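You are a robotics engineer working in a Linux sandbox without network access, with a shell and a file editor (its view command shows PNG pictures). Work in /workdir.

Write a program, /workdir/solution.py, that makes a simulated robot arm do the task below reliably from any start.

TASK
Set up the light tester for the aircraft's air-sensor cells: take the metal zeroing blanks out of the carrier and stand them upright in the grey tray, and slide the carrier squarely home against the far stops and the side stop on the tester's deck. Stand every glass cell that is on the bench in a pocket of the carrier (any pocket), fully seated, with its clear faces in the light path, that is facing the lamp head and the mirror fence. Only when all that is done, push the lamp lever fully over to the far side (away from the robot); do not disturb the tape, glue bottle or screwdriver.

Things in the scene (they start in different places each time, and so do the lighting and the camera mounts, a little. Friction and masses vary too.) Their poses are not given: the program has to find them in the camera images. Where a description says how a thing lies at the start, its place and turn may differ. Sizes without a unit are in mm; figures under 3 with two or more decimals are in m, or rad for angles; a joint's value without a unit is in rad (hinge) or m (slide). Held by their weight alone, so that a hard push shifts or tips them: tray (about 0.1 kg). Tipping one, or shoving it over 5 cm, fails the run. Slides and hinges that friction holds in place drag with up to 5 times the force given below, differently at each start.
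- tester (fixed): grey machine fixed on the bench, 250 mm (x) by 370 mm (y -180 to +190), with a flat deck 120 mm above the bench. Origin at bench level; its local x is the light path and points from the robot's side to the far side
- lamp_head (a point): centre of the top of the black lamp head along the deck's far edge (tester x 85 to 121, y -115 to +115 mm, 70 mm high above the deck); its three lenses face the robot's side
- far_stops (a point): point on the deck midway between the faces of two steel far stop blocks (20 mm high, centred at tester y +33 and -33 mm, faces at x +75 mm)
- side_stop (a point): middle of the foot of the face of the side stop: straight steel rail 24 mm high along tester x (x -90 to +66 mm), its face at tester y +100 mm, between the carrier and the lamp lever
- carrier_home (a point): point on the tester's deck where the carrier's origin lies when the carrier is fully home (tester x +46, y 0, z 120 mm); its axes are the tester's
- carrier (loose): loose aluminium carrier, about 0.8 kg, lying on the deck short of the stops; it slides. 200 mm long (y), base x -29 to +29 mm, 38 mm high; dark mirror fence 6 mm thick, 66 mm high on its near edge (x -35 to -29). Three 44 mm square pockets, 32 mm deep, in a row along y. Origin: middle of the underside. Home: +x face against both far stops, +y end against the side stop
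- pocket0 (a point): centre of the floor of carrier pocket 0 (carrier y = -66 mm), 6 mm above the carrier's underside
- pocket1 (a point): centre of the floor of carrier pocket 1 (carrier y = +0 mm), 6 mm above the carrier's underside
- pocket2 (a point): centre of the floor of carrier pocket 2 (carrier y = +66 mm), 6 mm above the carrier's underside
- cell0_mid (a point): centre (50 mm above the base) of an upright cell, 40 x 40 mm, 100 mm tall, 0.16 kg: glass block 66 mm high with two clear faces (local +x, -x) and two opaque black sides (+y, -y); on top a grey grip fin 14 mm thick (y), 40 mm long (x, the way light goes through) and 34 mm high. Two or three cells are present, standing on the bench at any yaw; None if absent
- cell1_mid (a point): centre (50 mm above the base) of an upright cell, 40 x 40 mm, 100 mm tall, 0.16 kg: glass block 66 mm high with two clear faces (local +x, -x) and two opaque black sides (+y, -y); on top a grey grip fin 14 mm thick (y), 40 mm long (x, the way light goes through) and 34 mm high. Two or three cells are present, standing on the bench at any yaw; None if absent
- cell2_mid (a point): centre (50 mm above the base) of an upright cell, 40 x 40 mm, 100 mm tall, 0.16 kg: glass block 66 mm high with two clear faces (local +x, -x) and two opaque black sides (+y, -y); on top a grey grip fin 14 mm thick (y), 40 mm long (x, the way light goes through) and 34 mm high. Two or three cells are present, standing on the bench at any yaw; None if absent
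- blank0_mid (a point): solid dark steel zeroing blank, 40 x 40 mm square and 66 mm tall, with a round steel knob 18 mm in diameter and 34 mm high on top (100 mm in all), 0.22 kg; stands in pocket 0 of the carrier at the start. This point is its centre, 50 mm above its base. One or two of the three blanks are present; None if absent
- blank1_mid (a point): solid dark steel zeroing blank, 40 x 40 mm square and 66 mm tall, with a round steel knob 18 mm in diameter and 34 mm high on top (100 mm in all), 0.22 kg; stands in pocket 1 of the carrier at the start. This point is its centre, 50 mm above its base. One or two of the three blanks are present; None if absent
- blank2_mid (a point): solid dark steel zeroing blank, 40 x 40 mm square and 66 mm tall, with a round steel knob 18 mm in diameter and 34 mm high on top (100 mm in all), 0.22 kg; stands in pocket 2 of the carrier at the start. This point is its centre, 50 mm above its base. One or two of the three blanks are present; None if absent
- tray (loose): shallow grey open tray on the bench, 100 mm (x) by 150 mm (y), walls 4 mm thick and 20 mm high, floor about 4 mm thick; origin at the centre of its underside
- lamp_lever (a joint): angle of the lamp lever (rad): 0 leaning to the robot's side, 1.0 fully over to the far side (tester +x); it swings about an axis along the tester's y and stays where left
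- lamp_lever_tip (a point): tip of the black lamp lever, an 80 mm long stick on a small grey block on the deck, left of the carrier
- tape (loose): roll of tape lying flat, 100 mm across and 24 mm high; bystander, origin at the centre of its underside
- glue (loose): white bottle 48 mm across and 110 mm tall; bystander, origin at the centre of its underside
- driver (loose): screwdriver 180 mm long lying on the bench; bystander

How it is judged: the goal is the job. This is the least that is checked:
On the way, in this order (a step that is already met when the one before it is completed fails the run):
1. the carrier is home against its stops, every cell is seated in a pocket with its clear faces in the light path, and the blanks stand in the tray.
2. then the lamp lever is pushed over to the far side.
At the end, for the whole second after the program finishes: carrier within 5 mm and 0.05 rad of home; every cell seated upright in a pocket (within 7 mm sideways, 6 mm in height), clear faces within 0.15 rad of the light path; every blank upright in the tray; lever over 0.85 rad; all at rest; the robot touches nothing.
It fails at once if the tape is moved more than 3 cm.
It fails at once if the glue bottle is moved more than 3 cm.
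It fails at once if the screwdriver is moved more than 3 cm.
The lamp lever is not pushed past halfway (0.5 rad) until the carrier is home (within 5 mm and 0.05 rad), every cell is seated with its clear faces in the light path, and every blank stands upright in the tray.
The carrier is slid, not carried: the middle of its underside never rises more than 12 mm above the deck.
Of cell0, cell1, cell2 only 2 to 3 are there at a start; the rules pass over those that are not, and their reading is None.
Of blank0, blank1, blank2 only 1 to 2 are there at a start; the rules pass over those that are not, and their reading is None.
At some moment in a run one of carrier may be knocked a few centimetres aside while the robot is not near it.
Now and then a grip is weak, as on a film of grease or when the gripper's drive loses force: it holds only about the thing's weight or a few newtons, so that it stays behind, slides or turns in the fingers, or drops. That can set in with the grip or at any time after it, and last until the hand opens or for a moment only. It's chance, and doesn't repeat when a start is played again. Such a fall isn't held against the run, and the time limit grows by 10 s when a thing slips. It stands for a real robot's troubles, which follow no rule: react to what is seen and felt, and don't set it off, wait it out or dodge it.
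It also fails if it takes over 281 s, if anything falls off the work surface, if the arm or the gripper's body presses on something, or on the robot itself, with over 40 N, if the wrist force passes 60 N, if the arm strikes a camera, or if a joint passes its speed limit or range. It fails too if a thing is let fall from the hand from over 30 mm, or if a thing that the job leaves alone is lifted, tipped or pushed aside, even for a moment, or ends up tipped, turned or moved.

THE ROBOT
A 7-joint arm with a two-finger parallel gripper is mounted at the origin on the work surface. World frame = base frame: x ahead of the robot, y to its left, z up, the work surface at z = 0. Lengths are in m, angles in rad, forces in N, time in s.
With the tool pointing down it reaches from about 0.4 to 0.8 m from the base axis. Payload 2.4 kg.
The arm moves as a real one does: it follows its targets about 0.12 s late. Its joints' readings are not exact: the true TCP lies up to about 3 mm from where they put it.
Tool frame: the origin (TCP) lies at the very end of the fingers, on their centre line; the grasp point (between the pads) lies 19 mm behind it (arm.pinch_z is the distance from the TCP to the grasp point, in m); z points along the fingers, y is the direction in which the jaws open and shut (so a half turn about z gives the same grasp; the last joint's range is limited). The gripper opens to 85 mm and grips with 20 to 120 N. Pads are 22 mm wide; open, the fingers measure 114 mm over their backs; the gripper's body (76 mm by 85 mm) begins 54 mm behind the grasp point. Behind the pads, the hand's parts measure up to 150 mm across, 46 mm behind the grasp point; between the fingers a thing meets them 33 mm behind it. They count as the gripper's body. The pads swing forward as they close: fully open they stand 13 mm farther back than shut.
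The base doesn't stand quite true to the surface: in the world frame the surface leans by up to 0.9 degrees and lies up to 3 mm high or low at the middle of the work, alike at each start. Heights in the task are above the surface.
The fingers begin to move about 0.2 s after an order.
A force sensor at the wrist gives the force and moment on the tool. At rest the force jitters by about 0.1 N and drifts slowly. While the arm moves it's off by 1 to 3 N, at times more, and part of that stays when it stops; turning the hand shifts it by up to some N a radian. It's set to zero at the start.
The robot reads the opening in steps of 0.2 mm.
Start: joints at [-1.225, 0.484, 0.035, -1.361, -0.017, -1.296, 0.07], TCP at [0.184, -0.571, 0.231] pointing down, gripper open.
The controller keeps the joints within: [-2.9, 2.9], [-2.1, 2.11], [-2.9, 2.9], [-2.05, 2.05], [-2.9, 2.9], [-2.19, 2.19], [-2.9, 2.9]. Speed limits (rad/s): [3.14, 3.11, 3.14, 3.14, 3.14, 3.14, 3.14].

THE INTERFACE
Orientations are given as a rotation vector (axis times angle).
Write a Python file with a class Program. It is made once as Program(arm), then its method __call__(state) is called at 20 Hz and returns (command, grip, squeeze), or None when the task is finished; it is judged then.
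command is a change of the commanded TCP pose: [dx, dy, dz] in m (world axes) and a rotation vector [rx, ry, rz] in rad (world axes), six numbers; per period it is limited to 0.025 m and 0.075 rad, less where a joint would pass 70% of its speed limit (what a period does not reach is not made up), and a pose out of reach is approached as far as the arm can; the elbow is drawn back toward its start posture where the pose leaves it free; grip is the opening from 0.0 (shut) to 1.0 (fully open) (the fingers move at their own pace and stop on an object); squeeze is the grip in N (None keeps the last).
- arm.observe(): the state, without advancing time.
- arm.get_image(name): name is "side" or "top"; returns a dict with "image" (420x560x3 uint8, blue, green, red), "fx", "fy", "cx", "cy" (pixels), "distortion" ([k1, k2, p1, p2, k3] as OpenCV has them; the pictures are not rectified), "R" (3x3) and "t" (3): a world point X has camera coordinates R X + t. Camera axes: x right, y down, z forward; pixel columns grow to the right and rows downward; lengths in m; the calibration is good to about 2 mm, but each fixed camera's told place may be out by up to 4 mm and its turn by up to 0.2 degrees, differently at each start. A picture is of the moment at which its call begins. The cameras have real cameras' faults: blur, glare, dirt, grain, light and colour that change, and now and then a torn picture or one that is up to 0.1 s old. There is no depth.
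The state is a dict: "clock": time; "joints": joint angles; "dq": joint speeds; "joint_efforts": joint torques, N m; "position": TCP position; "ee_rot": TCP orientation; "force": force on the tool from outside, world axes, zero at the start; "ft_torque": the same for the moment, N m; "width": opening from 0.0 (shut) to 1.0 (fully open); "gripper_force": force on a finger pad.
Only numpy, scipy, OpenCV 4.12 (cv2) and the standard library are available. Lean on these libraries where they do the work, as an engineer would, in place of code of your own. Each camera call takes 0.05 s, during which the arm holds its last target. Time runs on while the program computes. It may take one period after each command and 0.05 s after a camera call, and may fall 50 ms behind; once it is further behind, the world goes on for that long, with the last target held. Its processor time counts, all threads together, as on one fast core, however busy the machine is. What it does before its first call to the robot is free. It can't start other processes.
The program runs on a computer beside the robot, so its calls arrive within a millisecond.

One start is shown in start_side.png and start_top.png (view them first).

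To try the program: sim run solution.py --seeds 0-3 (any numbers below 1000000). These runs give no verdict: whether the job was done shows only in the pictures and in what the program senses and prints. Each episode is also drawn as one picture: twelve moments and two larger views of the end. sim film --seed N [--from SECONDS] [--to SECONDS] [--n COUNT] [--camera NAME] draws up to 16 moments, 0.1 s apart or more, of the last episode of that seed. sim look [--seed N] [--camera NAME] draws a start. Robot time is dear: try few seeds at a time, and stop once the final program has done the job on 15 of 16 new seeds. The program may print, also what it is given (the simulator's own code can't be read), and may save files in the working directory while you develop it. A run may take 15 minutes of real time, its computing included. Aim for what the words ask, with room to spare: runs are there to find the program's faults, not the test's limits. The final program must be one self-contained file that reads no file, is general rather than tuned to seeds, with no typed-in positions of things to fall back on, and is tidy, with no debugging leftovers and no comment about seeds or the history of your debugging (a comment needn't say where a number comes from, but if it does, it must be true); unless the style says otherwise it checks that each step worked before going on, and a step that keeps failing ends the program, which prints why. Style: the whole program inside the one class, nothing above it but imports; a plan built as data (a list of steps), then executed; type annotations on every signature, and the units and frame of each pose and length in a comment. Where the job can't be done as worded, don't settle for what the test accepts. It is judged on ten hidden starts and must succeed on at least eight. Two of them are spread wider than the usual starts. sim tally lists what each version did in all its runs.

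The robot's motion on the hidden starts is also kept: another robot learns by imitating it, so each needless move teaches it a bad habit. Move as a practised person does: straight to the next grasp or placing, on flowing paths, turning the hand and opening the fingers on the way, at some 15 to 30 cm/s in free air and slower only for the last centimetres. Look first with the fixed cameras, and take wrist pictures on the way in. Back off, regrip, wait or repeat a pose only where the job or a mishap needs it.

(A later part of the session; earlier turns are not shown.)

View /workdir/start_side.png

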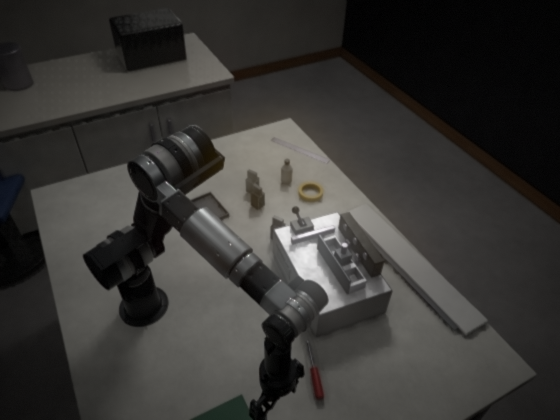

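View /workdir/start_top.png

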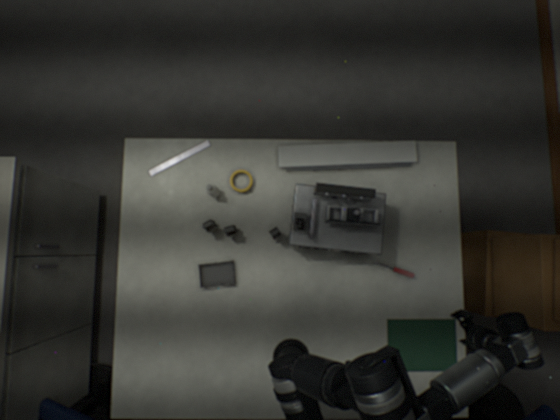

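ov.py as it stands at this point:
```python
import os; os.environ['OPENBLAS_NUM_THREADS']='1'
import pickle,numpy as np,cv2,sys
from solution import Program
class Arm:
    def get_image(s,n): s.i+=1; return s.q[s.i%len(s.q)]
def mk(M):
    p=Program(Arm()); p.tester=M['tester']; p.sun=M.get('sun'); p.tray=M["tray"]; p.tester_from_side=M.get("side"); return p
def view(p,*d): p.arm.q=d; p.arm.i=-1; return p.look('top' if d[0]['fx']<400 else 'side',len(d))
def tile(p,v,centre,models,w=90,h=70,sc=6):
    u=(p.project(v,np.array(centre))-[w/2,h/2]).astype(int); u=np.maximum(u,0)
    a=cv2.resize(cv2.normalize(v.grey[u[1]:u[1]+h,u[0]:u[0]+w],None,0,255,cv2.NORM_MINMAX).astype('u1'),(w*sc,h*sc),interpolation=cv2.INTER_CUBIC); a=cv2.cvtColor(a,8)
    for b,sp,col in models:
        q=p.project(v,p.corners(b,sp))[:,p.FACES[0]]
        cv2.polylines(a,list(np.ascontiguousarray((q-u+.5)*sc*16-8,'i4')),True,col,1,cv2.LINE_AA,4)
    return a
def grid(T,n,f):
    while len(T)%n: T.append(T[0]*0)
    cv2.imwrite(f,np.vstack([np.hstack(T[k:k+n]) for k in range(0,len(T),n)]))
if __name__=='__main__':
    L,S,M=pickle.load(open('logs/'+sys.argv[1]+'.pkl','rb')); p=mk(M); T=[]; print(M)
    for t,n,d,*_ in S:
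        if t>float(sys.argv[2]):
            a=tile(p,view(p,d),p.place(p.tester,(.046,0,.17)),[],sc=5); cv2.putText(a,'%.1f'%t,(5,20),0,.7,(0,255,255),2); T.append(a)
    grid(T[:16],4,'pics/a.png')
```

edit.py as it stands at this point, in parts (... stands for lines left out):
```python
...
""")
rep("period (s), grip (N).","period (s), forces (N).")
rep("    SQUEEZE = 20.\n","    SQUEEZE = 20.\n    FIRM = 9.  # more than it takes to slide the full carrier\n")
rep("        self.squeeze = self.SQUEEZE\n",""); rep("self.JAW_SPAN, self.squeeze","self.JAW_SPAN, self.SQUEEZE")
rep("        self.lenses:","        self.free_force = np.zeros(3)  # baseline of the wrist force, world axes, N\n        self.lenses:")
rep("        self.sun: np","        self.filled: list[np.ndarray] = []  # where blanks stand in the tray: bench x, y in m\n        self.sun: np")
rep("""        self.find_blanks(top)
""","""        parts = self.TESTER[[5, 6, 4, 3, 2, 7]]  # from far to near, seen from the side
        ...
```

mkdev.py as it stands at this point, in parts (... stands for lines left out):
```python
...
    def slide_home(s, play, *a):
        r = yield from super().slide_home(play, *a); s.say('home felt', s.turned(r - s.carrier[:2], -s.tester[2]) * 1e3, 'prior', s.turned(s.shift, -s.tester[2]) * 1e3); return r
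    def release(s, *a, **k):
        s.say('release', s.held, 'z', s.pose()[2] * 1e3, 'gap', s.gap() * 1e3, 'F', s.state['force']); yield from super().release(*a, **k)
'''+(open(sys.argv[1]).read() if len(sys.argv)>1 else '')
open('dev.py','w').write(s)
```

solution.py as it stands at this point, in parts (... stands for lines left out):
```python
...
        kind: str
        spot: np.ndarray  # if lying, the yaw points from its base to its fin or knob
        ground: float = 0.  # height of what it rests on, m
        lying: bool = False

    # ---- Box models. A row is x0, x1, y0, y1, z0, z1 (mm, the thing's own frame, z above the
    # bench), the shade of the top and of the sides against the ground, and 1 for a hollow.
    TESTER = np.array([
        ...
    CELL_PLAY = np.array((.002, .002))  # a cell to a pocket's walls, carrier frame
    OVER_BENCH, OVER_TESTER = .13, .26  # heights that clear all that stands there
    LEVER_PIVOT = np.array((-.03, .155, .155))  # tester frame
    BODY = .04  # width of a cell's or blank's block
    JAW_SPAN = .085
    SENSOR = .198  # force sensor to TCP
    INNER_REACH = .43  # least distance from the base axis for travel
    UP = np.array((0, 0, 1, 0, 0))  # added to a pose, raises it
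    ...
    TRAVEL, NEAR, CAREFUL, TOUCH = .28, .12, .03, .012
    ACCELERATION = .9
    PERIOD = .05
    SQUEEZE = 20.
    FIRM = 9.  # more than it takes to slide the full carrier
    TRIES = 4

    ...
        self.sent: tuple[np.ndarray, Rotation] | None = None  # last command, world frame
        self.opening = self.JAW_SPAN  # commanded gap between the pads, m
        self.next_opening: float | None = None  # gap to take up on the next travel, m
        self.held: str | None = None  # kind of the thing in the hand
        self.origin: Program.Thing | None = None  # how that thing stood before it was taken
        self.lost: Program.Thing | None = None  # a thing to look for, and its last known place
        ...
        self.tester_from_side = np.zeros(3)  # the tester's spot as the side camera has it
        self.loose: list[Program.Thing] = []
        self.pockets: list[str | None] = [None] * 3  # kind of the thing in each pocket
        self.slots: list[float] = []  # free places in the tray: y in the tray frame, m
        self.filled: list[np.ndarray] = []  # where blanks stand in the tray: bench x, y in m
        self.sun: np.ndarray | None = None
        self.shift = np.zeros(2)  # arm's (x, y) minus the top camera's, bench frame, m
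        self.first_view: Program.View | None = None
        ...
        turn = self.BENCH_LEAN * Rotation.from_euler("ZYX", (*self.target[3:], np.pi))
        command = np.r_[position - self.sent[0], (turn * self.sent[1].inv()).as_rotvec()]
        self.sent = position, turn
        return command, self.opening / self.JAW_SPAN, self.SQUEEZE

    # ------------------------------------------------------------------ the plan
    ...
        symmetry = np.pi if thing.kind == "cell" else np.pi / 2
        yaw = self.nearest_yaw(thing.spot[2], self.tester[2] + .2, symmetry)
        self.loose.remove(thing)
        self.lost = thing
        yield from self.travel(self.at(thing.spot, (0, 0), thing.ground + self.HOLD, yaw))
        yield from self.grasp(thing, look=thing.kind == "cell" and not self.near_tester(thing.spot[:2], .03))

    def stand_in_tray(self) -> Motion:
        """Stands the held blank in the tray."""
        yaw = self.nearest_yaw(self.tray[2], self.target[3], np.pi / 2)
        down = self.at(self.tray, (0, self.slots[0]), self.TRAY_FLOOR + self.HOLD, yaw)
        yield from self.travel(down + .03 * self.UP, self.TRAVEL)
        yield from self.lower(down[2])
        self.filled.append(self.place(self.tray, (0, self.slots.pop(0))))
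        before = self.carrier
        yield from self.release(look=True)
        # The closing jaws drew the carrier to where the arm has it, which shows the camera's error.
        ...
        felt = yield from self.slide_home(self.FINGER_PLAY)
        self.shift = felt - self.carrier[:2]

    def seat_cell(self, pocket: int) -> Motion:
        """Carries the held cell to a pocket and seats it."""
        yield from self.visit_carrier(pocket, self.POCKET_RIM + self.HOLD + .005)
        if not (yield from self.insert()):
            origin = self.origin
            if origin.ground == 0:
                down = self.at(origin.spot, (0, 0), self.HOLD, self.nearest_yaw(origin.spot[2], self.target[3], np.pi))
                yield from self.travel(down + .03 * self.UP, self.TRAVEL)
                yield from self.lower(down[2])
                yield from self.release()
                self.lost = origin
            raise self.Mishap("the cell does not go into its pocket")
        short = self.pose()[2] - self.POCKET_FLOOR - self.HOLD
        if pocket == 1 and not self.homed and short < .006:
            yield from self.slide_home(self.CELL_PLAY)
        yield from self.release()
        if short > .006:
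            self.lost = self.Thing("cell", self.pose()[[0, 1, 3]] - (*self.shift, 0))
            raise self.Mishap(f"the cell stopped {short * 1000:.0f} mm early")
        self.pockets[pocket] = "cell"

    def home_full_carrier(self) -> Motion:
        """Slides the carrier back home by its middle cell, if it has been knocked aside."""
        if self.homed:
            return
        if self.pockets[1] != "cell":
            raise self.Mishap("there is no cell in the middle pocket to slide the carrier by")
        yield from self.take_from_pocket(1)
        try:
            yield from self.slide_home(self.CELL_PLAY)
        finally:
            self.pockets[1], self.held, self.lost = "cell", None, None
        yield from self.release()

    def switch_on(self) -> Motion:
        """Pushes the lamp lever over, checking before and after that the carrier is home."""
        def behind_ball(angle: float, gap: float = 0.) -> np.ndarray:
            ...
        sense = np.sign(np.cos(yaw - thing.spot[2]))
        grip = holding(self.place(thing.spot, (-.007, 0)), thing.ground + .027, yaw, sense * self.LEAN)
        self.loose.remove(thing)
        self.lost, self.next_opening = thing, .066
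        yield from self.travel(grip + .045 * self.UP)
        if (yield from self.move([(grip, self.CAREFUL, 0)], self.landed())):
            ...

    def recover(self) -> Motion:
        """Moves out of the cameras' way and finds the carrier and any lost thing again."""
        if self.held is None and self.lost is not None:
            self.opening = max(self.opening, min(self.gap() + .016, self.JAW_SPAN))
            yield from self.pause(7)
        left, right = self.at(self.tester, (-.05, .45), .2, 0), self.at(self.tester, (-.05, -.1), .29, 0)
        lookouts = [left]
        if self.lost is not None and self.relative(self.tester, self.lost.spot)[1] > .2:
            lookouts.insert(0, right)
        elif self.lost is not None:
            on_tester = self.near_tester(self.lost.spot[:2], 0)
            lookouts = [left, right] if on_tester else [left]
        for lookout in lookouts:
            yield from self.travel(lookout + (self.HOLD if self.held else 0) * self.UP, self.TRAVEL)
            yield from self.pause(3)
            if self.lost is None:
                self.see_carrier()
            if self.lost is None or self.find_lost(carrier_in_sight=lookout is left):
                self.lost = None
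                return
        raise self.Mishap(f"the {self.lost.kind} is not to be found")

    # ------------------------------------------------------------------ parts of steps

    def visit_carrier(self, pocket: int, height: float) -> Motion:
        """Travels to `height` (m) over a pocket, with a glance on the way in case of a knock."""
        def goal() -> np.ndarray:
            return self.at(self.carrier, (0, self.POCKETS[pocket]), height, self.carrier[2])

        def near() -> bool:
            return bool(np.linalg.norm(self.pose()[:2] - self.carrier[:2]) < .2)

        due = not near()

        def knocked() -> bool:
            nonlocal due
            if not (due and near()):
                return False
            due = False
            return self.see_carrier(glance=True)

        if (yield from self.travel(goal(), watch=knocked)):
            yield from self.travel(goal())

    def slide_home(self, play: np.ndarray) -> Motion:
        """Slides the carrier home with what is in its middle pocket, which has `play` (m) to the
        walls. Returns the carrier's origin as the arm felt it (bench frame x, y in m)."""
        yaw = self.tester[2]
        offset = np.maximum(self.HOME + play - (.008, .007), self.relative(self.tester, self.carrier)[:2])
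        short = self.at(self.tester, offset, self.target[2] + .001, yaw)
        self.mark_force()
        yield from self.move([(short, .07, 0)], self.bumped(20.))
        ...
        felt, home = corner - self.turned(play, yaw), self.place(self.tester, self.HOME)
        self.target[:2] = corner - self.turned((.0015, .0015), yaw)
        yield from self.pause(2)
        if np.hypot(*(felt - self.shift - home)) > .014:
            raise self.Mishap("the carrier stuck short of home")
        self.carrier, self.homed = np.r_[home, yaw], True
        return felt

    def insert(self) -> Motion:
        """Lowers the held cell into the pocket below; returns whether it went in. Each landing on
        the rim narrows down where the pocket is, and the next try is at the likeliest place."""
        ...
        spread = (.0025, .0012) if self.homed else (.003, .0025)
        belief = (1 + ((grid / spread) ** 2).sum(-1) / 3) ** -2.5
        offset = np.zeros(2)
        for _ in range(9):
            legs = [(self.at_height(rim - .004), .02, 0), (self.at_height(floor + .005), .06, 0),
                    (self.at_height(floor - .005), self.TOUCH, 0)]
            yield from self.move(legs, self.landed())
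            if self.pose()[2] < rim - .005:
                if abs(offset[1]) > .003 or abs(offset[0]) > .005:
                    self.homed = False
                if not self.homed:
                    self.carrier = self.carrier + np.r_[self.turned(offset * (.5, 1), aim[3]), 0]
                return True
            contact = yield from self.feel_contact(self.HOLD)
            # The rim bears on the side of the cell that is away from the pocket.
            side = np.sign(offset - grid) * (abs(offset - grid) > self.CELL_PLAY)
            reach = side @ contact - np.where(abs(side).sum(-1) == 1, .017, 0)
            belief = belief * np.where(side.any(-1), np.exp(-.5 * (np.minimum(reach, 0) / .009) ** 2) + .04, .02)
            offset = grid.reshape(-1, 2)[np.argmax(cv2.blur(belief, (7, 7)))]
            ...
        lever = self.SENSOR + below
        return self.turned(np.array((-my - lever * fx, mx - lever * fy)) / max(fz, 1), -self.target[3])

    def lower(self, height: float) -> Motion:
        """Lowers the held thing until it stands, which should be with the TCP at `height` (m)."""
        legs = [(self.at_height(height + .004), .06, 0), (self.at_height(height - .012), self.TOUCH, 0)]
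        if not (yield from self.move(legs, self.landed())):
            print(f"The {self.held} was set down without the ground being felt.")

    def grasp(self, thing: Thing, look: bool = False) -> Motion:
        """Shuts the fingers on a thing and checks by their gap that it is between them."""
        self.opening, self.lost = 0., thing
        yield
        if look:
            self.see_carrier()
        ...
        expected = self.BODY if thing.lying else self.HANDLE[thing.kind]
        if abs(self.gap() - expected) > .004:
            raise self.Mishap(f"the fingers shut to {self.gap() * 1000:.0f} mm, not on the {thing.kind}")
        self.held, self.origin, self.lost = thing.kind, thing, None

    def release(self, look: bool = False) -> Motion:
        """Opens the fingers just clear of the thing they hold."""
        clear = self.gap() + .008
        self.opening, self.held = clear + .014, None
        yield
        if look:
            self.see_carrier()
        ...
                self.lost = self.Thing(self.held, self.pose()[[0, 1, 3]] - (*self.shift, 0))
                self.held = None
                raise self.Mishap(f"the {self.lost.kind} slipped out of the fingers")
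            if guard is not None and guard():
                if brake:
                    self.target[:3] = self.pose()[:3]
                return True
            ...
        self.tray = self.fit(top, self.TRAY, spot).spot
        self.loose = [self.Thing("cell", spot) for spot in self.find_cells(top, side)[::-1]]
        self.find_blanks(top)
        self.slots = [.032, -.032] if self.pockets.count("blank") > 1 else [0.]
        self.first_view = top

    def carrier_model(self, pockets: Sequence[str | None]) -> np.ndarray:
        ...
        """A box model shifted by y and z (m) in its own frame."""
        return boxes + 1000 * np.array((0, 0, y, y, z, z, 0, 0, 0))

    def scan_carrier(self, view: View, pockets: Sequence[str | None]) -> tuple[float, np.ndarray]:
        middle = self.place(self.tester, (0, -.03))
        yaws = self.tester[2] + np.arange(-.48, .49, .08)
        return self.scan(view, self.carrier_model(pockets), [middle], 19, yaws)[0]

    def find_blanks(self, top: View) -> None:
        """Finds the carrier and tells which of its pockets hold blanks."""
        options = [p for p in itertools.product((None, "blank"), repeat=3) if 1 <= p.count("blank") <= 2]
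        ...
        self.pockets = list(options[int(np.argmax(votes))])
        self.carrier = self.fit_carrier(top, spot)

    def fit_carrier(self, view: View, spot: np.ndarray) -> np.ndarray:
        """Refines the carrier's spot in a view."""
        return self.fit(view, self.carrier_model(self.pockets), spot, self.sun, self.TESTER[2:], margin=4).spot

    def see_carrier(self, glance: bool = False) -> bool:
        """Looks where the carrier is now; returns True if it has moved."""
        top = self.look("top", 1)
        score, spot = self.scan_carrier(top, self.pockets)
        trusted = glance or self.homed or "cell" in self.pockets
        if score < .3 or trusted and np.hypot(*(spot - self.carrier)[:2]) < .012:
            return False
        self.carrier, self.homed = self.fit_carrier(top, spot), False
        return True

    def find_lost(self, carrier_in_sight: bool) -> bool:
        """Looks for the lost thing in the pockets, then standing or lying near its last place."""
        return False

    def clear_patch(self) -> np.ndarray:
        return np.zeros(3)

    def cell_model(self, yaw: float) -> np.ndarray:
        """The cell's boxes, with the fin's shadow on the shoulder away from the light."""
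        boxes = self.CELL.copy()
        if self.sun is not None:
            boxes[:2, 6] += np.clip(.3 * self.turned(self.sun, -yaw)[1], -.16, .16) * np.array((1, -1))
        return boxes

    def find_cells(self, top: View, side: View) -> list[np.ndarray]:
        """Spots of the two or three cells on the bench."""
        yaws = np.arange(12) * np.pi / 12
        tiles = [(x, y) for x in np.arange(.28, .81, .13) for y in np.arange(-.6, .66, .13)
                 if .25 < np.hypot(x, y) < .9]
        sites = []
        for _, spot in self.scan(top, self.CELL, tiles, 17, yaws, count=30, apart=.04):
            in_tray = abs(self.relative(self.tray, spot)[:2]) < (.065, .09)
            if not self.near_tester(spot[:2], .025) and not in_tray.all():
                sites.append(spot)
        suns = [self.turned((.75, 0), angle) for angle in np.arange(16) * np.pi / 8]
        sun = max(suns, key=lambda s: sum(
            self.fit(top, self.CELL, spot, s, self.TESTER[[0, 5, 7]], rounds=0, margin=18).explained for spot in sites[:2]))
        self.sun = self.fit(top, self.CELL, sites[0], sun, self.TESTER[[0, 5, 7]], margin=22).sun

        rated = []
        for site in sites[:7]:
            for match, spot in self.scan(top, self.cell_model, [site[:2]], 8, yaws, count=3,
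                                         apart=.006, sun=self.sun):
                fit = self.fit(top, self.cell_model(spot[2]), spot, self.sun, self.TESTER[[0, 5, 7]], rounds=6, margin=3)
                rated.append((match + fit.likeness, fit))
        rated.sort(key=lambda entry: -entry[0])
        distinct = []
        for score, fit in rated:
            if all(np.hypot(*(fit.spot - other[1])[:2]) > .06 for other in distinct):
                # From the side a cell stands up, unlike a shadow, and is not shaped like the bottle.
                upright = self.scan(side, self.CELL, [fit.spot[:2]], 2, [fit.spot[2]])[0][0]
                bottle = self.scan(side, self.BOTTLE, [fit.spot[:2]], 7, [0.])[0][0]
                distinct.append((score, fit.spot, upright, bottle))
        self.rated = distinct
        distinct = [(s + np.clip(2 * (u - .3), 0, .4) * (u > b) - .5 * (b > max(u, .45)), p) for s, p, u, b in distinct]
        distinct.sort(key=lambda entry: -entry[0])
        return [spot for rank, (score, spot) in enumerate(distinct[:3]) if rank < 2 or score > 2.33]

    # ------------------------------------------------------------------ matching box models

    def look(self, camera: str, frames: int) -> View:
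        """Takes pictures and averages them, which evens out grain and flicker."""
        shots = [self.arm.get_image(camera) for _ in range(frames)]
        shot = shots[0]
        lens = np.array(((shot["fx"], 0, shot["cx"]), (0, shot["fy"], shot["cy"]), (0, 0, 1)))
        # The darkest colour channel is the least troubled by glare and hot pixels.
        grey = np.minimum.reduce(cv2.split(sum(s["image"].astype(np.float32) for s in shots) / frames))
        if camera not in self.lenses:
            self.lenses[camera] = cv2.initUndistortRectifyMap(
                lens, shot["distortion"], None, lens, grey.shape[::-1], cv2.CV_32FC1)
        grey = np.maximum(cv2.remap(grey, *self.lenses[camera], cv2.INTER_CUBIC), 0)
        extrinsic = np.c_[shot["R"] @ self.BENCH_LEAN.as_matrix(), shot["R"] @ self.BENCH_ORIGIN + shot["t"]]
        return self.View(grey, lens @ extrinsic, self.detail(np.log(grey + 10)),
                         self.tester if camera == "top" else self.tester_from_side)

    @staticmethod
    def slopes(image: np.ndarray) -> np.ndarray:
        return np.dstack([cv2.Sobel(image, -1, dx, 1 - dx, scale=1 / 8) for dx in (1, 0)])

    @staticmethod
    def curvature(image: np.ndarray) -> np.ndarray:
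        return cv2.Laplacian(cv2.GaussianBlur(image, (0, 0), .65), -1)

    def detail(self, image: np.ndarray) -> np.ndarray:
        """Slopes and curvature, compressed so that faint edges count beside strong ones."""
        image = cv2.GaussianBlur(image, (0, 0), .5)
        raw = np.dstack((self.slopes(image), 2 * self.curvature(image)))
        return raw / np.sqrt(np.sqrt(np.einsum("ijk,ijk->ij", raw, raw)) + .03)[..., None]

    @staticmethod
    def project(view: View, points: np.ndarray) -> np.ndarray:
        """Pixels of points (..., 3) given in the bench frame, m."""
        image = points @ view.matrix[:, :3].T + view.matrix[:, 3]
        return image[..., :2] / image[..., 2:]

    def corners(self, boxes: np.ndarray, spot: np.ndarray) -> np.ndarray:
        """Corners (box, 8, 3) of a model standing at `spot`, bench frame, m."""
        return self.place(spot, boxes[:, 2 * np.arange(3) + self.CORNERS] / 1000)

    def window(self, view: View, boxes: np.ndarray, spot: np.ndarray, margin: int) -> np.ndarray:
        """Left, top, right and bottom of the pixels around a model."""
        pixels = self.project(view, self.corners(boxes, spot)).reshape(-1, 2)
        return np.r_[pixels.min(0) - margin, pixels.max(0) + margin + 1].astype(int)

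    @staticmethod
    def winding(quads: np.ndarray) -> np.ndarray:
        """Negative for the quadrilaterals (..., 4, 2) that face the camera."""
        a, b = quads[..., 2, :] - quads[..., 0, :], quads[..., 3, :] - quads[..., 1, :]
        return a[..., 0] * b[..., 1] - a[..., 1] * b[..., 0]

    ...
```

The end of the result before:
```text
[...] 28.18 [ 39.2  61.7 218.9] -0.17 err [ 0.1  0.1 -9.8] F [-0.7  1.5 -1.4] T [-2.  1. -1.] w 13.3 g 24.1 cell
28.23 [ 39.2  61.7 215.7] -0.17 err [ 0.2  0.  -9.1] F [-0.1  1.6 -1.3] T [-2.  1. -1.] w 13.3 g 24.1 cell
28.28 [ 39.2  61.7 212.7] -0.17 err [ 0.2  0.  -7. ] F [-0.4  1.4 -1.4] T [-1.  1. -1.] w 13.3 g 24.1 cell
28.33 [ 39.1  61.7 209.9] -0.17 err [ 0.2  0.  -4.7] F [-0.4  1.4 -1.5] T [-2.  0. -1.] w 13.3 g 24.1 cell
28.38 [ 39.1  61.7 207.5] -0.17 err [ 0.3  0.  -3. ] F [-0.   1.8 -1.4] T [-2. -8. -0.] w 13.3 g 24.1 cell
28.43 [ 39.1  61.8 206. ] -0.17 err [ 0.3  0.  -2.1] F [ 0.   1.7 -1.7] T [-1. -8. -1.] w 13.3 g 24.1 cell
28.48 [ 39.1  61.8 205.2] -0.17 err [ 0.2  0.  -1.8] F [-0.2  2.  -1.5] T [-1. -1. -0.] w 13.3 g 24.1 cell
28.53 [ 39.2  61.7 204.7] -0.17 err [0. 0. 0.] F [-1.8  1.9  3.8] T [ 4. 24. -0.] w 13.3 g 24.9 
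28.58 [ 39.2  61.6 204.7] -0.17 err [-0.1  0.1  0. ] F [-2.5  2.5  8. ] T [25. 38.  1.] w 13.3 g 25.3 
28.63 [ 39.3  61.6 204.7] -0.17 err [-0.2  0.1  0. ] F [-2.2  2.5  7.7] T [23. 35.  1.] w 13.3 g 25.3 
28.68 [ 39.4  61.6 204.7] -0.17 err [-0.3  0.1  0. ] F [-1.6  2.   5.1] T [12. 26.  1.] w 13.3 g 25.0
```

```bash
cd /workdir; cat > t8.py <<'E'
from ov import *
import glob,time
np.set_printoptions(precision=1,suppress=True)
T=[]
for f in sorted(glob.glob('logs/*.pkl')):
    L,S,M=pickle.load(open(f,'rb')); p=mk(M); print(f); S=S[8:]
    for a,b in zip(S,S[1:]):
        if a[1]!='side' or b[1]!='top' or a[0]<17: continue
        p.pockets=b[3]; o='%.1f %s'%(a[0],''.join((k or '-')[0] for k in b[3]))
        for d in (b,a):
            v=view(p,d[2]); m=p.carrier_model(p.pockets)
            t=time.time(); sc,sp=p.scan(v,m,[p.place(v.tester,(.02,-.02))],19,p.tester[2]+np.arange(-.36,.37,.06))[0]
            h=p.scan(v,m,[p.place(v.tester,p.HOME)],1,[p.tester[2]])[0][0]
            ft=p.fit_carrier(v,sp); f2=p.fit_carrier(v,np.r_[p.place(v.tester,p.HOME),p.tester[2]])
            o+=' | %.2f home %.2f %s %s %s'%(sc,h,(p.relative(v.tester,sp)*1e3).round(),p.relative(v.tester,ft)*1e3,(p.relative(v.tester,f2)*1e3).round())
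            if '162' in f and a[0]>30: T.append(tile(p,v,p.place(v.tester,(.04,0,.17)),[(m,ft,(0,0,255))],100,80,4))
        print(o)
if T: grid(T,4,'pics/a.png')
E
python3 t8.py
```

View /workdir/pics/a.png

```text
logs/22648_141.pkl
20.7 --- | 0.45 home 0.43 [48.  3.  0.] [46.6  1.4 -7.6] [47.  1. -7.] | 0.70 home 0.74 [43.  3.  0.] [45.   0.7 -8. ] [45.  1. -8.]
22.8 --- | 0.43 home 0.41 [48.  3.  0.] [46.7  1.4 -8.9] [47.  1. -9.] | 0.70 home 0.74 [43.  3.  0.] [45.   0.7 -8.3] [45.  1. -8.]
logs/22648_162.pkl
21.9 --- | 0.47 home 0.50 [49.  1.  0.] [48.6 -0.7  6.7] [49. -1.  7.] | 0.62 home 0.66 [47.  1.  0.] [47.4  0.9  5.7] [47.  1.  6.]
25.0 --- | 0.41 home 0.37 [53.  2.  0.] [48.7 -0.4  2.4] [49. -0.  3.] | 0.58 home 0.62 [47.  1.  0.] [47.1  0.8  4.9] [47.  1.  5.]
31.8 --c | 0.36 home 0.31 [ 44.  -0. 120.] [48.4 -1.4 13.9] [49. -1.  2.] | 0.55 home 0.60 [47.  1.  0.] [47.3 -0.2  7.6] [47. -0.  8.]
34.2 --c | 0.36 home 0.25 [57. -2.  0.] [49.1 -0.9 -3.8] [49. -1. -1.] | 0.52 home 0.56 [45. -3.  0.] [46.9 -0.6  6.3] [47. -1.  6.]
40.4 -cc | 0.27 home 0.17 [40. -1. 60.] [48.6 -2.1  6.4] [49. -2. -2.] | 0.50 home 0.51 [45. -3.  0.] [47.2 -0.4  7.5] [47. -0.  8.]
43.4 -cc | 0.26 home 0.17 [ 35.  26. 180.] [ 37.3  29.  168.3] [49. -2.  3.] | 0.50 home 0.51 [45. -3.  0.] [47.1 -0.4  6.6] [47. -0.  8.]
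logs/22648_330.pkl
logs/22648_4.pkl
22.3 --- | 0.60 home 0.63 [49.  2.  0.] [45.5  0.3 -0. ] [46.  0.  0.] | 0.47 home 0.48 [45.  1.  0.] [47.3  2.9  3.2] [47.  3.  3.]
25.2 --- | 0.59 home 0.63 [49.  2.  0.] [45.4  0.2 -1.4] [45.  0. -1.] | 0.44 home 0.44 [45.  1.  0.] [47.5  3.2  3.5] [47.  3.  4.]
34.2 c-- | 0.46 home 0.41 [48.  1. 60.] [46.1  1.6  7.2] [46.  2.  5.] | 0.39 home 0.40 [45.  1.  0.] [47.6  3.6  8. ] [48.  4.  8.]
36.6 c-- | 0.51 home 0.49 [48.  1. 60.] [46.3  1.2  6.7] [46.  1.  4.] | 0.38 home 0.39 [45.  1.  0.] [47.5  3.3  5.5] [48.  3.  5.]
43.1 c-c | 0.57 home 0.00 [ 29. -14.   0.] [ 25.9 -15.   16.9] [37. -1. 55.] | 0.36 home 0.04 [ 23. -17.   0.] [ 27.4 -13.1  15.9] [42. -0.  6.]
45.1 c-c | 0.55 home 0.00 [ 29. -14.   0.] [ 25.9 -15.4  20.8] [35. -2. 12.] | 0.37 home 0.06 [ 23. -17.   0.] [ 27.2 -13.3  12.5] [44. -3.  0.]
53.8 ccc | 0.46 home 0.46 [52.  1.  0.] [48.4  1.4 -5.3] [48.  1.  0.] | 0.28 home 0.29 [45.  1.  0.] [49.3  4.4 -8.1] [49.  4. -8.]
56.8 ccc | 0.39 home 0.40 [52.  1.  0.] [48.3  2.3 -2.8] [48.  3. -3.] | 0.31 home 0.31 [47. -1.  0.] [50.   4.9 -4.2] [50.  5. -4.]
```

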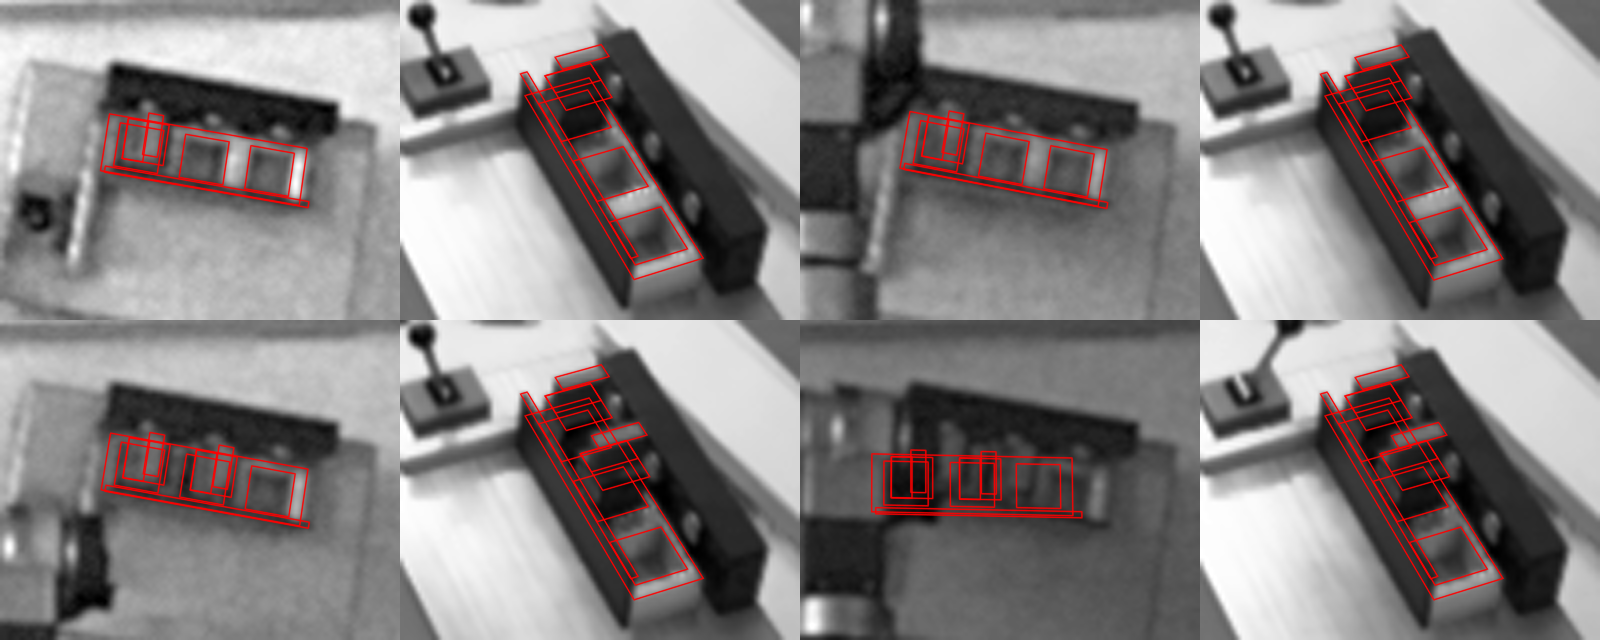

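```bash
cd /workdir; cat > ed.py <<'EOF'
s=open('solution.py').read()
def between(a,b,new):
    global s
    i=s.index(a); j=s.index(b,i); s=s[:i]+new+s[j:]
def rep(a,b):
    global s
    assert a in s,a
    s=s.replace(a,b)
def save(): open('solution.py','w').write(s)
EOF
cat > edit.py <<'EOF'
exec(open('ed.py').read())
between("    def scan_carrier(","    def find_blanks(",'''    def seen_as(self, view: View, spot: np.ndarray) -> np.ndarray:
        """A spot as the camera of `view` has it."""
        return spot + view.tester - self.tester

    def match(self, view: View, boxes: np.ndarray, spot: np.ndarray, reach: int = 1) -> float:
        """How well a view shows a model at `spot`, give or take `reach` pixels."""
        return self.scan(view, boxes, [self.seen_as(view, spot)[:2]], reach, [spot[2]])[0][0]

    def scan_carrier(self, view: View, pockets: Sequence[str | None]) -> tuple[float, np.ndarray]:
        """The best (correlation, spot) of the carrier on the deck."""
        yaws = self.tester[2] + np.arange(-6, 7) * .07
        score, spot = self.scan(view, self.carrier_model(pockets), [self.place(view.tester, (.005, -.03))], 20, yaws)[0]
        return score, spot - view.tester + self.tester

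''')
between("    def fit_carrier(","    def cell_model(",'''    def fit_carrier(self, view: View, spot: np.ndarray) -> np.ndarray:
        """Refines the carrier's spot in a view."""
        fit = self.fit(view, self.carrier_model(self.pockets), self.seen_as(view, spot), self.sun,
                       self.TESTER[2:], margin=4)
        return fit.spot - view.tester + self.tester

    def knocked_to(self, views: Sequence[View]) -> np.ndarray | None:
        """The carrier's rough spot, if the views show it plainly elsewhere than it should be."""
        def support(spot: np.ndarray, reach: int) -> float:
            return sum(self.match(view, self.carrier_model(self.pockets), spot, reach) for view in views) / len(views)

        here = support(self.carrier, 1)
        if here > .35:
            return None
        spots = [self.scan_carrier(view, self.pockets)[1] for view in views]
        score, spot = max(((support(spot, 1), spot) for spot in spots), key=lambda entry: entry[0])
        return spot if score > max(1.5 * here, .2) else None

    def glance(self) -> bool:
        """One picture, from the camera the arm does not block; True if the carrier has been knocked."""
        blocks_side = self.relative(self.carrier, self.pose()[:3])[1] < -.1
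        return self.knocked_to([self.look("top" if blocks_side else "side", 1)]) is not None

    def see_carrier(self) -> None:
        """Follows the carrier. Where it was felt counts for more than a picture that nearly agrees."""
        views = [self.look("top", 1), self.look("side", 1)]
        spot = self.knocked_to(views)
        if spot is None and (self.homed or "cell" in self.pockets):
            return
        spot = self.carrier if spot is None else spot
        # Cells hide much of the carrier from above, so the side view then has its say too.
        weights = [self.match(view, self.carrier_model(self.pockets), spot) ** 2 + 1e-6 for view in views]
        if "cell" not in self.pockets and weights[0] > .1:
            views, weights = views[:1], weights[:1]
        self.carrier = np.average([self.fit_carrier(view, spot) for view in views], axis=0, weights=weights)
        self.homed = False

    def find_lost(self, carrier_in_sight: bool) -> bool:
        """Looks for the lost thing in the pockets, and standing or lying round its last place."""
        if carrier_in_sight:
            self.see_carrier()
        top, side, kind = self.look("top", 3), self.look("side", 1), self.lost.kind
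        upright = self.CELL if kind == "cell" else self.BLANK
        pockets = [np.r_[self.place(self.carrier, (0, y)), self.carrier[2]] for y in self.POCKETS]
        known = [thing.spot for thing in self.loose] + self.in_tray + [p for p, k in zip(pockets, self.pockets) if k]

        def ground_at(spot: np.ndarray) -> float:
            if (abs(self.relative(self.carrier, spot)[:2]) < (.035, .1)).all():
                return self.POCKET_RIM
            return self.DECK if self.near_tester(spot[:2], 0) else 0.

        steps = (-.2, -.1, 0, .1, .2)
        tiles = [self.lost.spot[:2] + step for step in itertools.product(steps, steps)]
        candidates = []
        for boxes in (upright, *self.LYING[kind]):
            lying = boxes is not upright
            for ground in (0., self.DECK) + (() if lying else (self.POCKET_RIM,)):
                model = self.moved(boxes, 0, ground)
                centres = [tile for tile in tiles if not ground or self.near_tester(tile, .05)]
                for score, spot in self.scan(top, model, centres, 14, np.arange(24 if lying else 12) * np.pi / 12,
                                             count=12, apart=.02, sun=self.sun):
                    if score > .3 and ground_at(spot) == ground and all(
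                            np.hypot(*(spot[:2] - other[:2])) > .045 for other in known):
                        candidates.append((model, self.Thing(kind, spot, ground, lying)))
        rated = []
        for model, thing in candidates:
            score = self.match(top, model, thing.spot)
            left_behind = not thing.lying and np.hypot(*(thing.spot - self.origin.spot)[:2]) < .04
            if left_behind or self.match(self.first_view, model, thing.spot) < .6 * score:
                fit = self.fit(top, model, thing.spot, self.sun, self.TESTER[2:] if thing.ground else self.TESTER[[0, 5, 7]])
                thing.spot = fit.spot
                rated.append((self.match(top, model, fit.spot) + fit.likeness / 2 + self.match(side, model, fit.spot, 2) / 2, thing))
        rated.sort(key=lambda entry: -entry[0])
        print("lost", [(round(r, 2), t.spot.round(3), t.ground, t.lying) for r, t in rated[:3]])

        for i in (i for i in range(3) if carrier_in_sight and self.pockets[i] is None):
            options = [self.pockets, self.pockets[:i] + [kind] + self.pockets[i + 1:]]
            empty, filled = (sum(self.match(view, self.carrier_model(option), self.carrier) for view in (top, side))
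                             for option in options)
            print("pocket", i, round(empty, 2), round(filled, 2))
            if filled > empty + .03 and not (rated and rated[0][1].ground == self.POCKET_RIM and rated[0][0] > 1.6):
                self.pockets = options[1]
                return True
        if not rated or rated[0][0] < 1.3:
            return False
        thing = rated[0][1]
        if (abs(self.relative(self.tray, thing.spot)[:2]) < (.04, .065)).all():
            thing.ground = self.TRAY_FLOOR
        if kind == "blank" and thing.ground == self.TRAY_FLOOR and not thing.lying:
            self.in_tray.append(thing.spot)
        else:
            self.loose.insert(0, thing)
        return True

    def clear_patch(self) -> np.ndarray:
        """A bare spot of bench within easy reach. Its yaw points along the circle round the robot's
        base, to a side that is bare too, where there is room for the leaning hand."""
        clutter = cv2.GaussianBlur((self.first_view.detail ** 2).sum(2), (0, 0), 7)
        standing = [thing.spot[:2] for thing in self.loose] + [self.tray[:2]]

        def cost(patch: np.ndarray) -> float:
            lane = self.place(patch, [(x, 0, 0) for x in (-.04, 0, .02, .1, .2)])
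            columns, rows = np.clip(self.project(self.first_view, lane), 0, np.subtract(clutter.shape[::-1], 1)).astype(int).T
            blocked = self.near_tester(lane[:, :2], .09).any() or any(
                np.linalg.norm(lane[:, :2] - other, axis=1).min() < .13 for other in standing)
            return float(clutter[rows, columns].max() + blocked)

        return min((np.r_[self.turned((radius, 0), bearing), bearing + side]
                    for radius in (.5, .56, .62, .68) for bearing in np.arange(-1.1, 1.2, .1)
                    for side in (-np.pi / 2, np.pi / 2)), key=cost)

''')
rep("        self.slots = [.032, -.032] if self.pockets.count(\"blank\") > 1 else [0.]\n","")
between("        self.slots: list","        self.sun: np","        self.in_tray: list[np.ndarray] = []  # spots of the blanks that stand in the tray\n")
between("        yaw = self.nearest_yaw(self.tray[2]","        before = self.carrier",'''        places = [np.r_[self.place(self.tray, (0, y)), self.tray[2]] for y in (.034, -.034)]
        place = max(places, key=lambda p: min((np.hypot(*(p - other)[:2]) for other in self.in_tray), default=0))
        yield from self.put_down(place, self.TRAY_FLOOR, np.pi / 2)
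        self.in_tray.append(place)
''')
between("    def seat_cell(","    def home_full_carrier(",'''    def seat_cell(self, pocket: int) -> Motion:
        """Carries the held cell to a pocket and seats it."""
        yield from self.visit_carrier(pocket, self.POCKET_RIM + self.HOLD + .005)
        if not (yield from self.insert()):
            if self.origin.ground == 0:
                yield from self.put_down(self.origin.spot, 0, np.pi)
                yield from self.release()
                self.lost = self.origin
            raise self.Mishap("the cell does not go into its pocket")
        self.pockets[pocket] = "cell"
        if pocket == 1 and not self.homed:
            yield from self.slide_by_cell()
        else:
            yield from self.release()

''')
between("        yield from self.take_from_pocket(1)","    def switch_on(",'''        yield from self.take_from_pocket(1)
        yield from self.slide_by_cell()

''')
rep('''    def insert(self)''','''    def slide_by_cell(self) -> Motion:
        """Slides the carrier home by the held cell in its middle pocket, and lets go."""
        # Seated, the cell cannot be lost; a hard grip keeps it from turning between the pads.
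        self.pockets[1], self.held, self.squeeze = "cell", None, self.HARD_SQUEEZE
        yield from self.pause(4)
        yield from self.slide_home(self.CELL_PLAY)
        yield from self.release()

    def insert(self)''')
rep("        self.opening, self.held = clear + .014, None\n","        self.opening, self.squeeze, self.held = clear + .014, self.SQUEEZE, None\n")
rep("self.JAW_SPAN, self.SQUEEZE","self.JAW_SPAN, self.squeeze")
rep("        self.held: str","        self.squeeze = self.SQUEEZE\n        self.slid = False  # whether the held thing has been felt to slide in the fingers\n        self.held: str")
rep("    SQUEEZE = 20.\n","    SQUEEZE, HARD_SQUEEZE = 20., 100.\n")
rep("self.held, self.origin, self.lost = thing.kind, thing, None","self.held, self.lost, self.slid = thing.kind, None, False")
rep("        self.opening, self.lost = 0., thing\n","        self.opening, self.lost, self.origin = 0., thing, thing\n")
rep("        self.lost = thing\n        yield from self.travel","        self.lost = self.origin = thing\n        yield from self.travel")
rep("self.lost, self.next_opening = thing, .066","self.lost, self.origin, self.next_opening = thing, thing, .066")
rep("        if np.hypot(*(felt - self.shift - home)) > .014:","        if self.turned(felt - self.shift - home, -yaw).min() < -.014:")
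rep("SENSOR = .198","SENSOR = .185")
rep("self.pose()[2] < rim - .005:","self.pose()[2] < rim - .011:")
rep("        for _ in range(9):\n","        for attempt in range(9):\n")
rep("            contact = yield from self.feel_contact(self.HOLD)\n","""            contact = yield from self.feel_contact(self.HOLD)
            if attempt == 1 and self.glance():
                raise self.Mishap("the carrier has been knocked aside")
""")
rep("legs = [(self.at_height(rim - .004), .02, 0), (self.at_height(floor + .005), .06, 0),","legs = [(self.at_height(rim - .004), .02, 0), (self.at_height(floor + .005), .03 if self.slid else .06, 0),")
rep("            if guard is not None and guard():\n                if brake","            self.slid |= self.held is not None and self.state[\"gripper_force\"] < .8 * self.SQUEEZE\n            if guard is not None and guard():\n                if brake")
between("    def visit_carrier(","    def slide_home(",'''    def visit_carrier(self, pocket: int, height: float) -> Motion:
        """Travels to `height` (m) over a pocket, with a last glance on the way in case of a knock.
        With a thing that has slid down in the fingers, it stops that much higher."""
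        def goal() -> np.ndarray:
            sag = self.SAG if self.held and self.slid else 0.
            return self.at(self.carrier, (0, self.POCKETS[pocket]), height + sag, self.carrier[2])

        def near() -> bool:
            x, y, _ = self.relative(self.carrier, self.pose()[:3])
            return bool(np.hypot(x, y) < (.2 if y < -.1 else .13))

        due, aim = not near(), goal()

        def changed() -> bool:
            nonlocal due
            if due and near():
                due = False
                if self.glance():
                    self.see_carrier()
                return not np.allclose(aim, goal())
            return False

        if (yield from self.travel(aim, watch=changed)):
            yield from self.travel(goal())

''')
between("    def lower(","    def grasp(",'''    def put_down(self, spot: np.ndarray, ground: float, symmetry: float) -> Motion:
        """Carries the held thing to `spot` and stands it on the height `ground` (m). The yaw may
        differ from the spot's by steps of `symmetry` (rad)."""
        down = self.at(spot, (0, 0), ground + self.HOLD, self.nearest_yaw(spot[2], self.target[3], symmetry))
        yield from self.travel(down + (self.SAG + .005) * self.UP, self.TRAVEL)
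        yield from self.lower(down[2])

    def lower(self, height: float) -> Motion:
        """Lowers the held thing until it stands, which should be with the TCP at `height` (m)."""
        legs = [(self.at_height(height + .004), self.CAREFUL if self.slid else .07, 0),
                (self.at_height(height - .012), self.TOUCH, 0)]
        if not (yield from self.move(legs, self.landed())):
            print(f"The {self.held} was set down without the ground being felt.")

''')
rep("    BODY = .04","    SAG = .02  # how far it can slide down and still be held\n    BODY = .04")
rep("""        raise self.Mishap(f"the {self.lost.kind} is not to be found")""","""        others = self.pockets.count("cell") + sum(thing.kind == "cell" for thing in self.loose)
        if self.lost is self.origin and self.lost.kind == "cell" and not self.lost.gripped and others >= 2:
            print("What was taken for a third cell is not one.")
            self.lost = None
        else:
            raise self.Mishap(f"the {self.lost.kind} is not to be found")""")
rep("        lying: bool = False\n","        lying: bool = False\n        gripped: bool = False\n")
rep("        self.held, self.lost, self.slid = thing.kind","        thing.gripped = True\n        self.held, self.lost, self.slid = thing.kind")
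rep("""        if self.held is None and self.lost is not None:
            self.opening = max(self.opening, min(self.gap() + .016, self.JAW_SPAN))
""","""        if self.held is None and (self.gap() > .004 or self.lost is not None) and self.opening == 0:
            self.opening, self.squeeze = min(self.gap() + .02, self.JAW_SPAN), self.SQUEEZE
""")
between("        lookouts = [left]\n","        for lookout in lookouts","""        lookouts = [left, right]
        if self.lost is not None and not self.near_tester(self.lost.spot[:2], .02) and self.lost.spot[1] > self.tester[1]:
            lookouts.reverse()
""")
save()
EOF
python3 edit.py; python3 - <<'E'
s=open('/workdir/mkdev.py').read()
a=s.index("    def see_carrier");b=s.index("    def slide_home")
s=s[:a]+'''    def knocked_to(s, views):
        r = super().knocked_to(views); h=[round(s.match(v, s.carrier_model(s.pockets), s.carrier),2) for v in views]
        if r is not None or np.mean(h)<.35: s.say('look', h, None if r is None else s.relative(s.tester, r) * 1e3)
        return r
    def see_carrier(s):
        b=s.carrier; super().see_carrier()
        if s.carrier is not b: s.say('carrier', s.relative(s.tester, s.carrier) * 1e3)
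'''+s[b:]
s=s.replace("s.say('release', s.held, 'z', s.pose()[2] * 1e3, 'gap', s.gap() * 1e3, 'F', s.state['force'])","s.say('release', s.held, 'z', s.pose()[2] * 1e3, 'SLID' if s.slid else '')")
open('/workdir/mkdev.py','w').write(s)
E
cat > x2.py <<'E'
    def insert(s):
        aim=s.target.copy()
        r = yield from super().insert()
        if r and s.homed:
            keep=s.target.copy(); s.squeeze=100; s.target[2]+=.002; yield from s.pause(10); s.mark_force(); X=s.turned((1,0),aim[3])
            yield from s.move([(s.target+np.r_[X*.008,0,0,0],.005,0)], lambda:(s.free_force-s.state['force'])[:2]@X>3.5)
            o=s.origin.spot; print('OFFS', *np.round([(2-(s.pose()-aim)[:2]@X*1e3), o[0],o[1], s.nearest_yaw(o[2], s.tester[2]+.2, np.pi), *s.tester, *s.shift*1e3, *(s.tester_from_side-s.tester)[:2]*1e3],3))
            yield from s.move([(keep,.02,0)]); yield from s.pause(2)
        return r
E
python3 mkdev.py x2.py; sim run dev.py --seeds 4-11 > r1.txt; grep -v "peaks\|drawn" r1.txt | cut -c1-260; grep peaks r1.txt | cut -c75-
```

```text
seed 4: ran (42.27 s, 2.57 s of it while the program computed)
  printed:
      0.0 tester [ 597.4 -123.1 -169.9] [None, None, 'blank'] cells [[691.0, 198.0, 672.0], [430.0, 87.0, 1312.0]] side-top [ -2.5 -13.1]
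      10.3 release blank z 79.2 
      10.3 carrier [  10.3  -43.3 -100.9]
      17.0 home felt [ 3.4 -7. ] prior [-0.4 -4.2]
    OFFS 1.498 0.691 0.198 0.672 0.597 -0.123 -0.17 2.147 -7.433 -4.698 -12.482
      25.9 release cell z 201.1 
    OFFS 1.157 0.43 0.087 1.312 0.597 -0.123 -0.17 2.147 -7.433 -4.698 -12.482
      35.8 release cell z 201.9 
    Done: blanks in the tray, cells seated, carrier home, lamp on.
    log /workdir/logs/22851_157.pkl
seed 5: ran (51.38 s, 2.52 s of it while the program computed)
  printed:
      0.0 tester [ 539.  -131.9  -90.4] ['blank', 'blank', None] cells [[353.0, 255.0, 960.0], [548.0, 423.0, 2364.0]] side-top [-3.7 -0.1]
      10.1 release blank z 79.2 
      10.1 carrier [  -7.9  -41.8 -131.3]
      17.4 release blank z 78.5 
      17.4 carrier [  -8.4  -41.3 -133.9]
      24.0 home felt [-0.2 -1. ] prior [-0.2 -1.8]
    OFFS -0.075 0.353 0.255 0.96 0.539 -0.132 -0.09 -0.241 -0.939 -3.727 0.264
      34.1 release cell z 201.5 
    OFFS -1.055 0.548 0.423 -0.777 0.539 -0.132 -0.09 -0.241 -0.939 -3.727 0.264
      44.9 release cell z 201.0 
    Done: blanks in the tray, cells seated, carrier home, lamp on.
    log /workdir/logs/22851_146.pkl
seed 6: ran (68.21 s, 2.81 s of it while the program computed)
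  printed:
      0.0 tester [ 556.3 -233.7  -45.1] ['blank', 'blank', None] cells [[351.0, 296.0, 449.0], [488.0, 377.0, 1083.0], [539.0, 226.0, 2984.0]] side-top [ 3.7 -1. ]
      11.1 release blank z 79.1 
      11.1 look [0.28, 0.26] [ 19.7 -18.1 -70. ]
      11.1 carrier [ 19.5 -16.9 -71.6]
      20.4 release blank z 78.4 
      20.5 carrier [ 19.5 -17.  -72. ]
      27.4 home felt [ 0.1 -3.3] prior [0.  0.1]
    OFFS -0.656 0.351 0.296 0.449 0.556 -0.234 -0.045 -0.034 -3.28 3.687 -1.166
      38.5 release cell z 201.6 
    rim 0.002 [24. -3.] [-4.  0.]
    OFFS 1.632 0.488 0.377 1.083 0.556 -0.234 -0.045 -0.034 -3.28 3.687 -1.166
      51.6 release cell z 201.5 
    OFFS -0.393 0.539 0.226 -0.157 0.556 -0.234 -0.045 -0.034 -3.28 3.687 -1.166
      61.5 release cell z 201.4 
      63.5 look [0.35, 0.33] None
      66.6 look [0.26, 0.34] None
    Done: blanks in the tray, cells seated, carrier home, lamp on.
    log /workdir/logs/22851_713.pkl
seed 7: ran (60.85 s, 2.85 s of it while the program computed)
  printed:
      0.0 tester [ 524.  -112.8 -109.6] ['blank', None, 'blank'] cells [[660.0, 221.0, 2479.0], [437.0, 443.0, 2354.0], [528.0, 292.0, 802.0]] side-top [-4.7  1.5]
      10.1 release blank z 79.2 
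      10.1 carrier [ -0.8 -27.5  97.9]
      16.9 release blank z 78.7 
      16.9 look [0.33, 0.02] [-54.1 -21.6  70. ]
      16.9 carrier [-52.7 -18.6  87. ]
      23.8 home felt [-0.8 -1.4] prior [-0.   0.3]
    OFFS 0.355 0.66 0.221 -0.663 0.524 -0.113 -0.11 -0.987 -1.276 -4.481 1.996
      33.2 release cell z 201.2 
    OFFS -2.353 0.437 0.443 -0.787 0.524 -0.113 -0.11 -0.987 -1.276 -4.481 1.996
      44.6 release cell z 201.1 
    OFFS 1.622 0.528 0.292 0.802 0.524 -0.113 -0.11 -0.987 -1.276 -4.481 1.996
      54.1 release cell z 201.4 
      56.1 look [0.24, 0.44] None
    Done: blanks in the tray, cells seated, carrier home, lamp on.
    log /workdir/logs/22851_596.pkl
seed 8: ran (50.75 s, 2.9 s of it while the program computed)
  printed:
      0.0 tester [ 493.5 -123.6  104.8] [None, 'blank', 'blank'] cells [[631.0, 120.0, 2061.0], [555.0, 237.0, 1077.0]] side-top [-4.7 -9.3]
      10.4 release blank z 79.2 
      10.5 carrier [ 16.9 -43.8 -43.2]
      17.2 release blank z 78.5 
      17.3 carrier [ 17.1 -43.2 -43.1]
      23.7 home felt [0.  1.1] prior [-0.1 -2.5]
    OFFS -0.325 0.631 0.12 -1.08 0.494 -0.124 0.105 -0.112 1.108 -3.706 -9.714
      33.5 release cell z 201.2 
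    rim 0.0013 [26.  3.] [-4.  0.]
    OFFS 2.982 0.555 0.237 1.077 0.494 -0.124 0.105 -0.112 1.108 -3.706 -9.714
      44.4 release cell z 201.3 
    Done: blanks in the tray, cells seated, carrier home, lamp on.
    log /workdir/logs/22893_857.pkl
seed 9: ran (42.7 s, 2.7 s of it while the program computed)
  printed:
      0.0 tester [ 620.4 -144.9  108.9] ['blank', None, None] cells [[590.0, 375.0, 185.0], [579.0, 214.0, 356.0]] side-top [-13.9   0.4]
      11.1 release blank z 79.2 
      11.1 carrier [ 11.5 -23.9 123.8]
      17.5 home felt [-6.4 -2.9] prior [ 0.3 -2.1]
    OFFS 1.034 0.59 0.375 0.185 0.62 -0.145 0.109 -6.014 -3.601 -13.898 -1.125
      27.3 release cell z 201.1 
    OFFS 1.375 0.579 0.214 0.356 0.62 -0.145 0.109 -6.014 -3.601 -13.898 -1.125
      36.1 release cell z 201.4 
      41.2 look [0.31, 0.38] None
    Done: blanks in the tray, cells seated, carrier home, lamp on.
    log /workdir/logs/22901_640.pkl
seed 10: ran (50.16 s, 2.31 s of it while the program computed)
  printed:
      0.0 tester [ 515.4  -76.9 -139.5] ['blank', None, 'blank'] cells [[497.0, 216.0, 542.0], [418.0, 273.0, 2594.0]] side-top [-8.8  2.6]
      10.5 release blank z 79.3 
      10.5 carrier [  5.5 -48.4 105.4]
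      18.0 release blank z 78.7 
      18.0 carrier [  5.2 -47.6 111.9]
      24.8 home felt [-1.8 -2.3] prior [ 0.2 -1.4]
      29.8 look [0.34] None
    OFFS -0.223 0.497 0.216 0.542 0.515 -0.077 -0.14 -2.095 -2.06 -8.362 3.765
      34.0 release cell z 201.2 
    OFFS -1.712 0.418 0.273 -0.548 0.515 -0.077 -0.14 -2.095 -2.06 -8.362 3.765
      43.7 release cell z 201.6 
    Done: blanks in the tray, cells seated, carrier home, lamp on.
    log /workdir/logs/22910_965.pkl
seed 11: ran (58.89 s, 2.84 s of it while the program computed)
  printed:
      0.0 tester [ 534.2  -86.7 -188.2] [None, None, 'blank'] cells [[532.0, 430.0, -7.0], [529.0, 244.0, 2417.0], [414.0, 189.0, -65.0]] side-top [2.9 0.7]
      10.7 release blank z 79.5 
      10.8 carrier [  -4.6  -26.9 -113.9]
      13.4 look [0.21] None
      18.1 home felt [ 3.1 -1.4] prior [-0.1 -0.8]
    OFFS 0.844 0.532 0.43 -0.007 0.534 -0.087 -0.188 2.759 -1.942 2.971 0.163
      28.5 release cell z 201.1 
      31.6 look [0.39, 0.23] None
      33.9 look [0.21] None
    rim 0.0007 [18. -1.] [-4.  0.]
    OFFS -1.639 0.529 0.244 -0.725 0.534 -0.087 -0.188 2.759 -1.942 2.971 0.163
      40.4 release cell z 201.8 
      43.2 look [0.44, 0.18] None
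      45.7 look [0.17] [ 24.7 -13.  140. ]
      45.7 look [0.19, 0.17] None
    rim 0.0014 [25.  0.] [-4.  0.]
    OFFS -0.547 0.414 0.189 -0.065 0.534 -0.087 -0.188 2.759 -1.942 2.971 0.163
      52.3 release cell z 201.8 
      54.3 look [0.49, 0.12] None
      57.4 look [0.49, 0.13] None
    Done: blanks in the tray, cells seated, carrier home, lamp on.
    log /workdir/logs/22917_644.pkl
8 run
: {'wrist_N': 14.86, 'joint_speed': 0.24}
: {'wrist_N': 13.39, 'joint_speed': 0.26}
: {'wrist_N': 14.65, 'joint_speed': 0.25}
: {'wrist_N': 19.54, 'joint_speed': 0.27}
: {'wrist_N': 16.35, 'joint_speed': 0.39}
: {'wrist_N': 15.3, 'joint_speed': 0.26}
: {'wrist_N': 15.77, 'joint_speed': 0.27}
: {'wrist_N': 15.83, 'joint_speed': 0.29}
```

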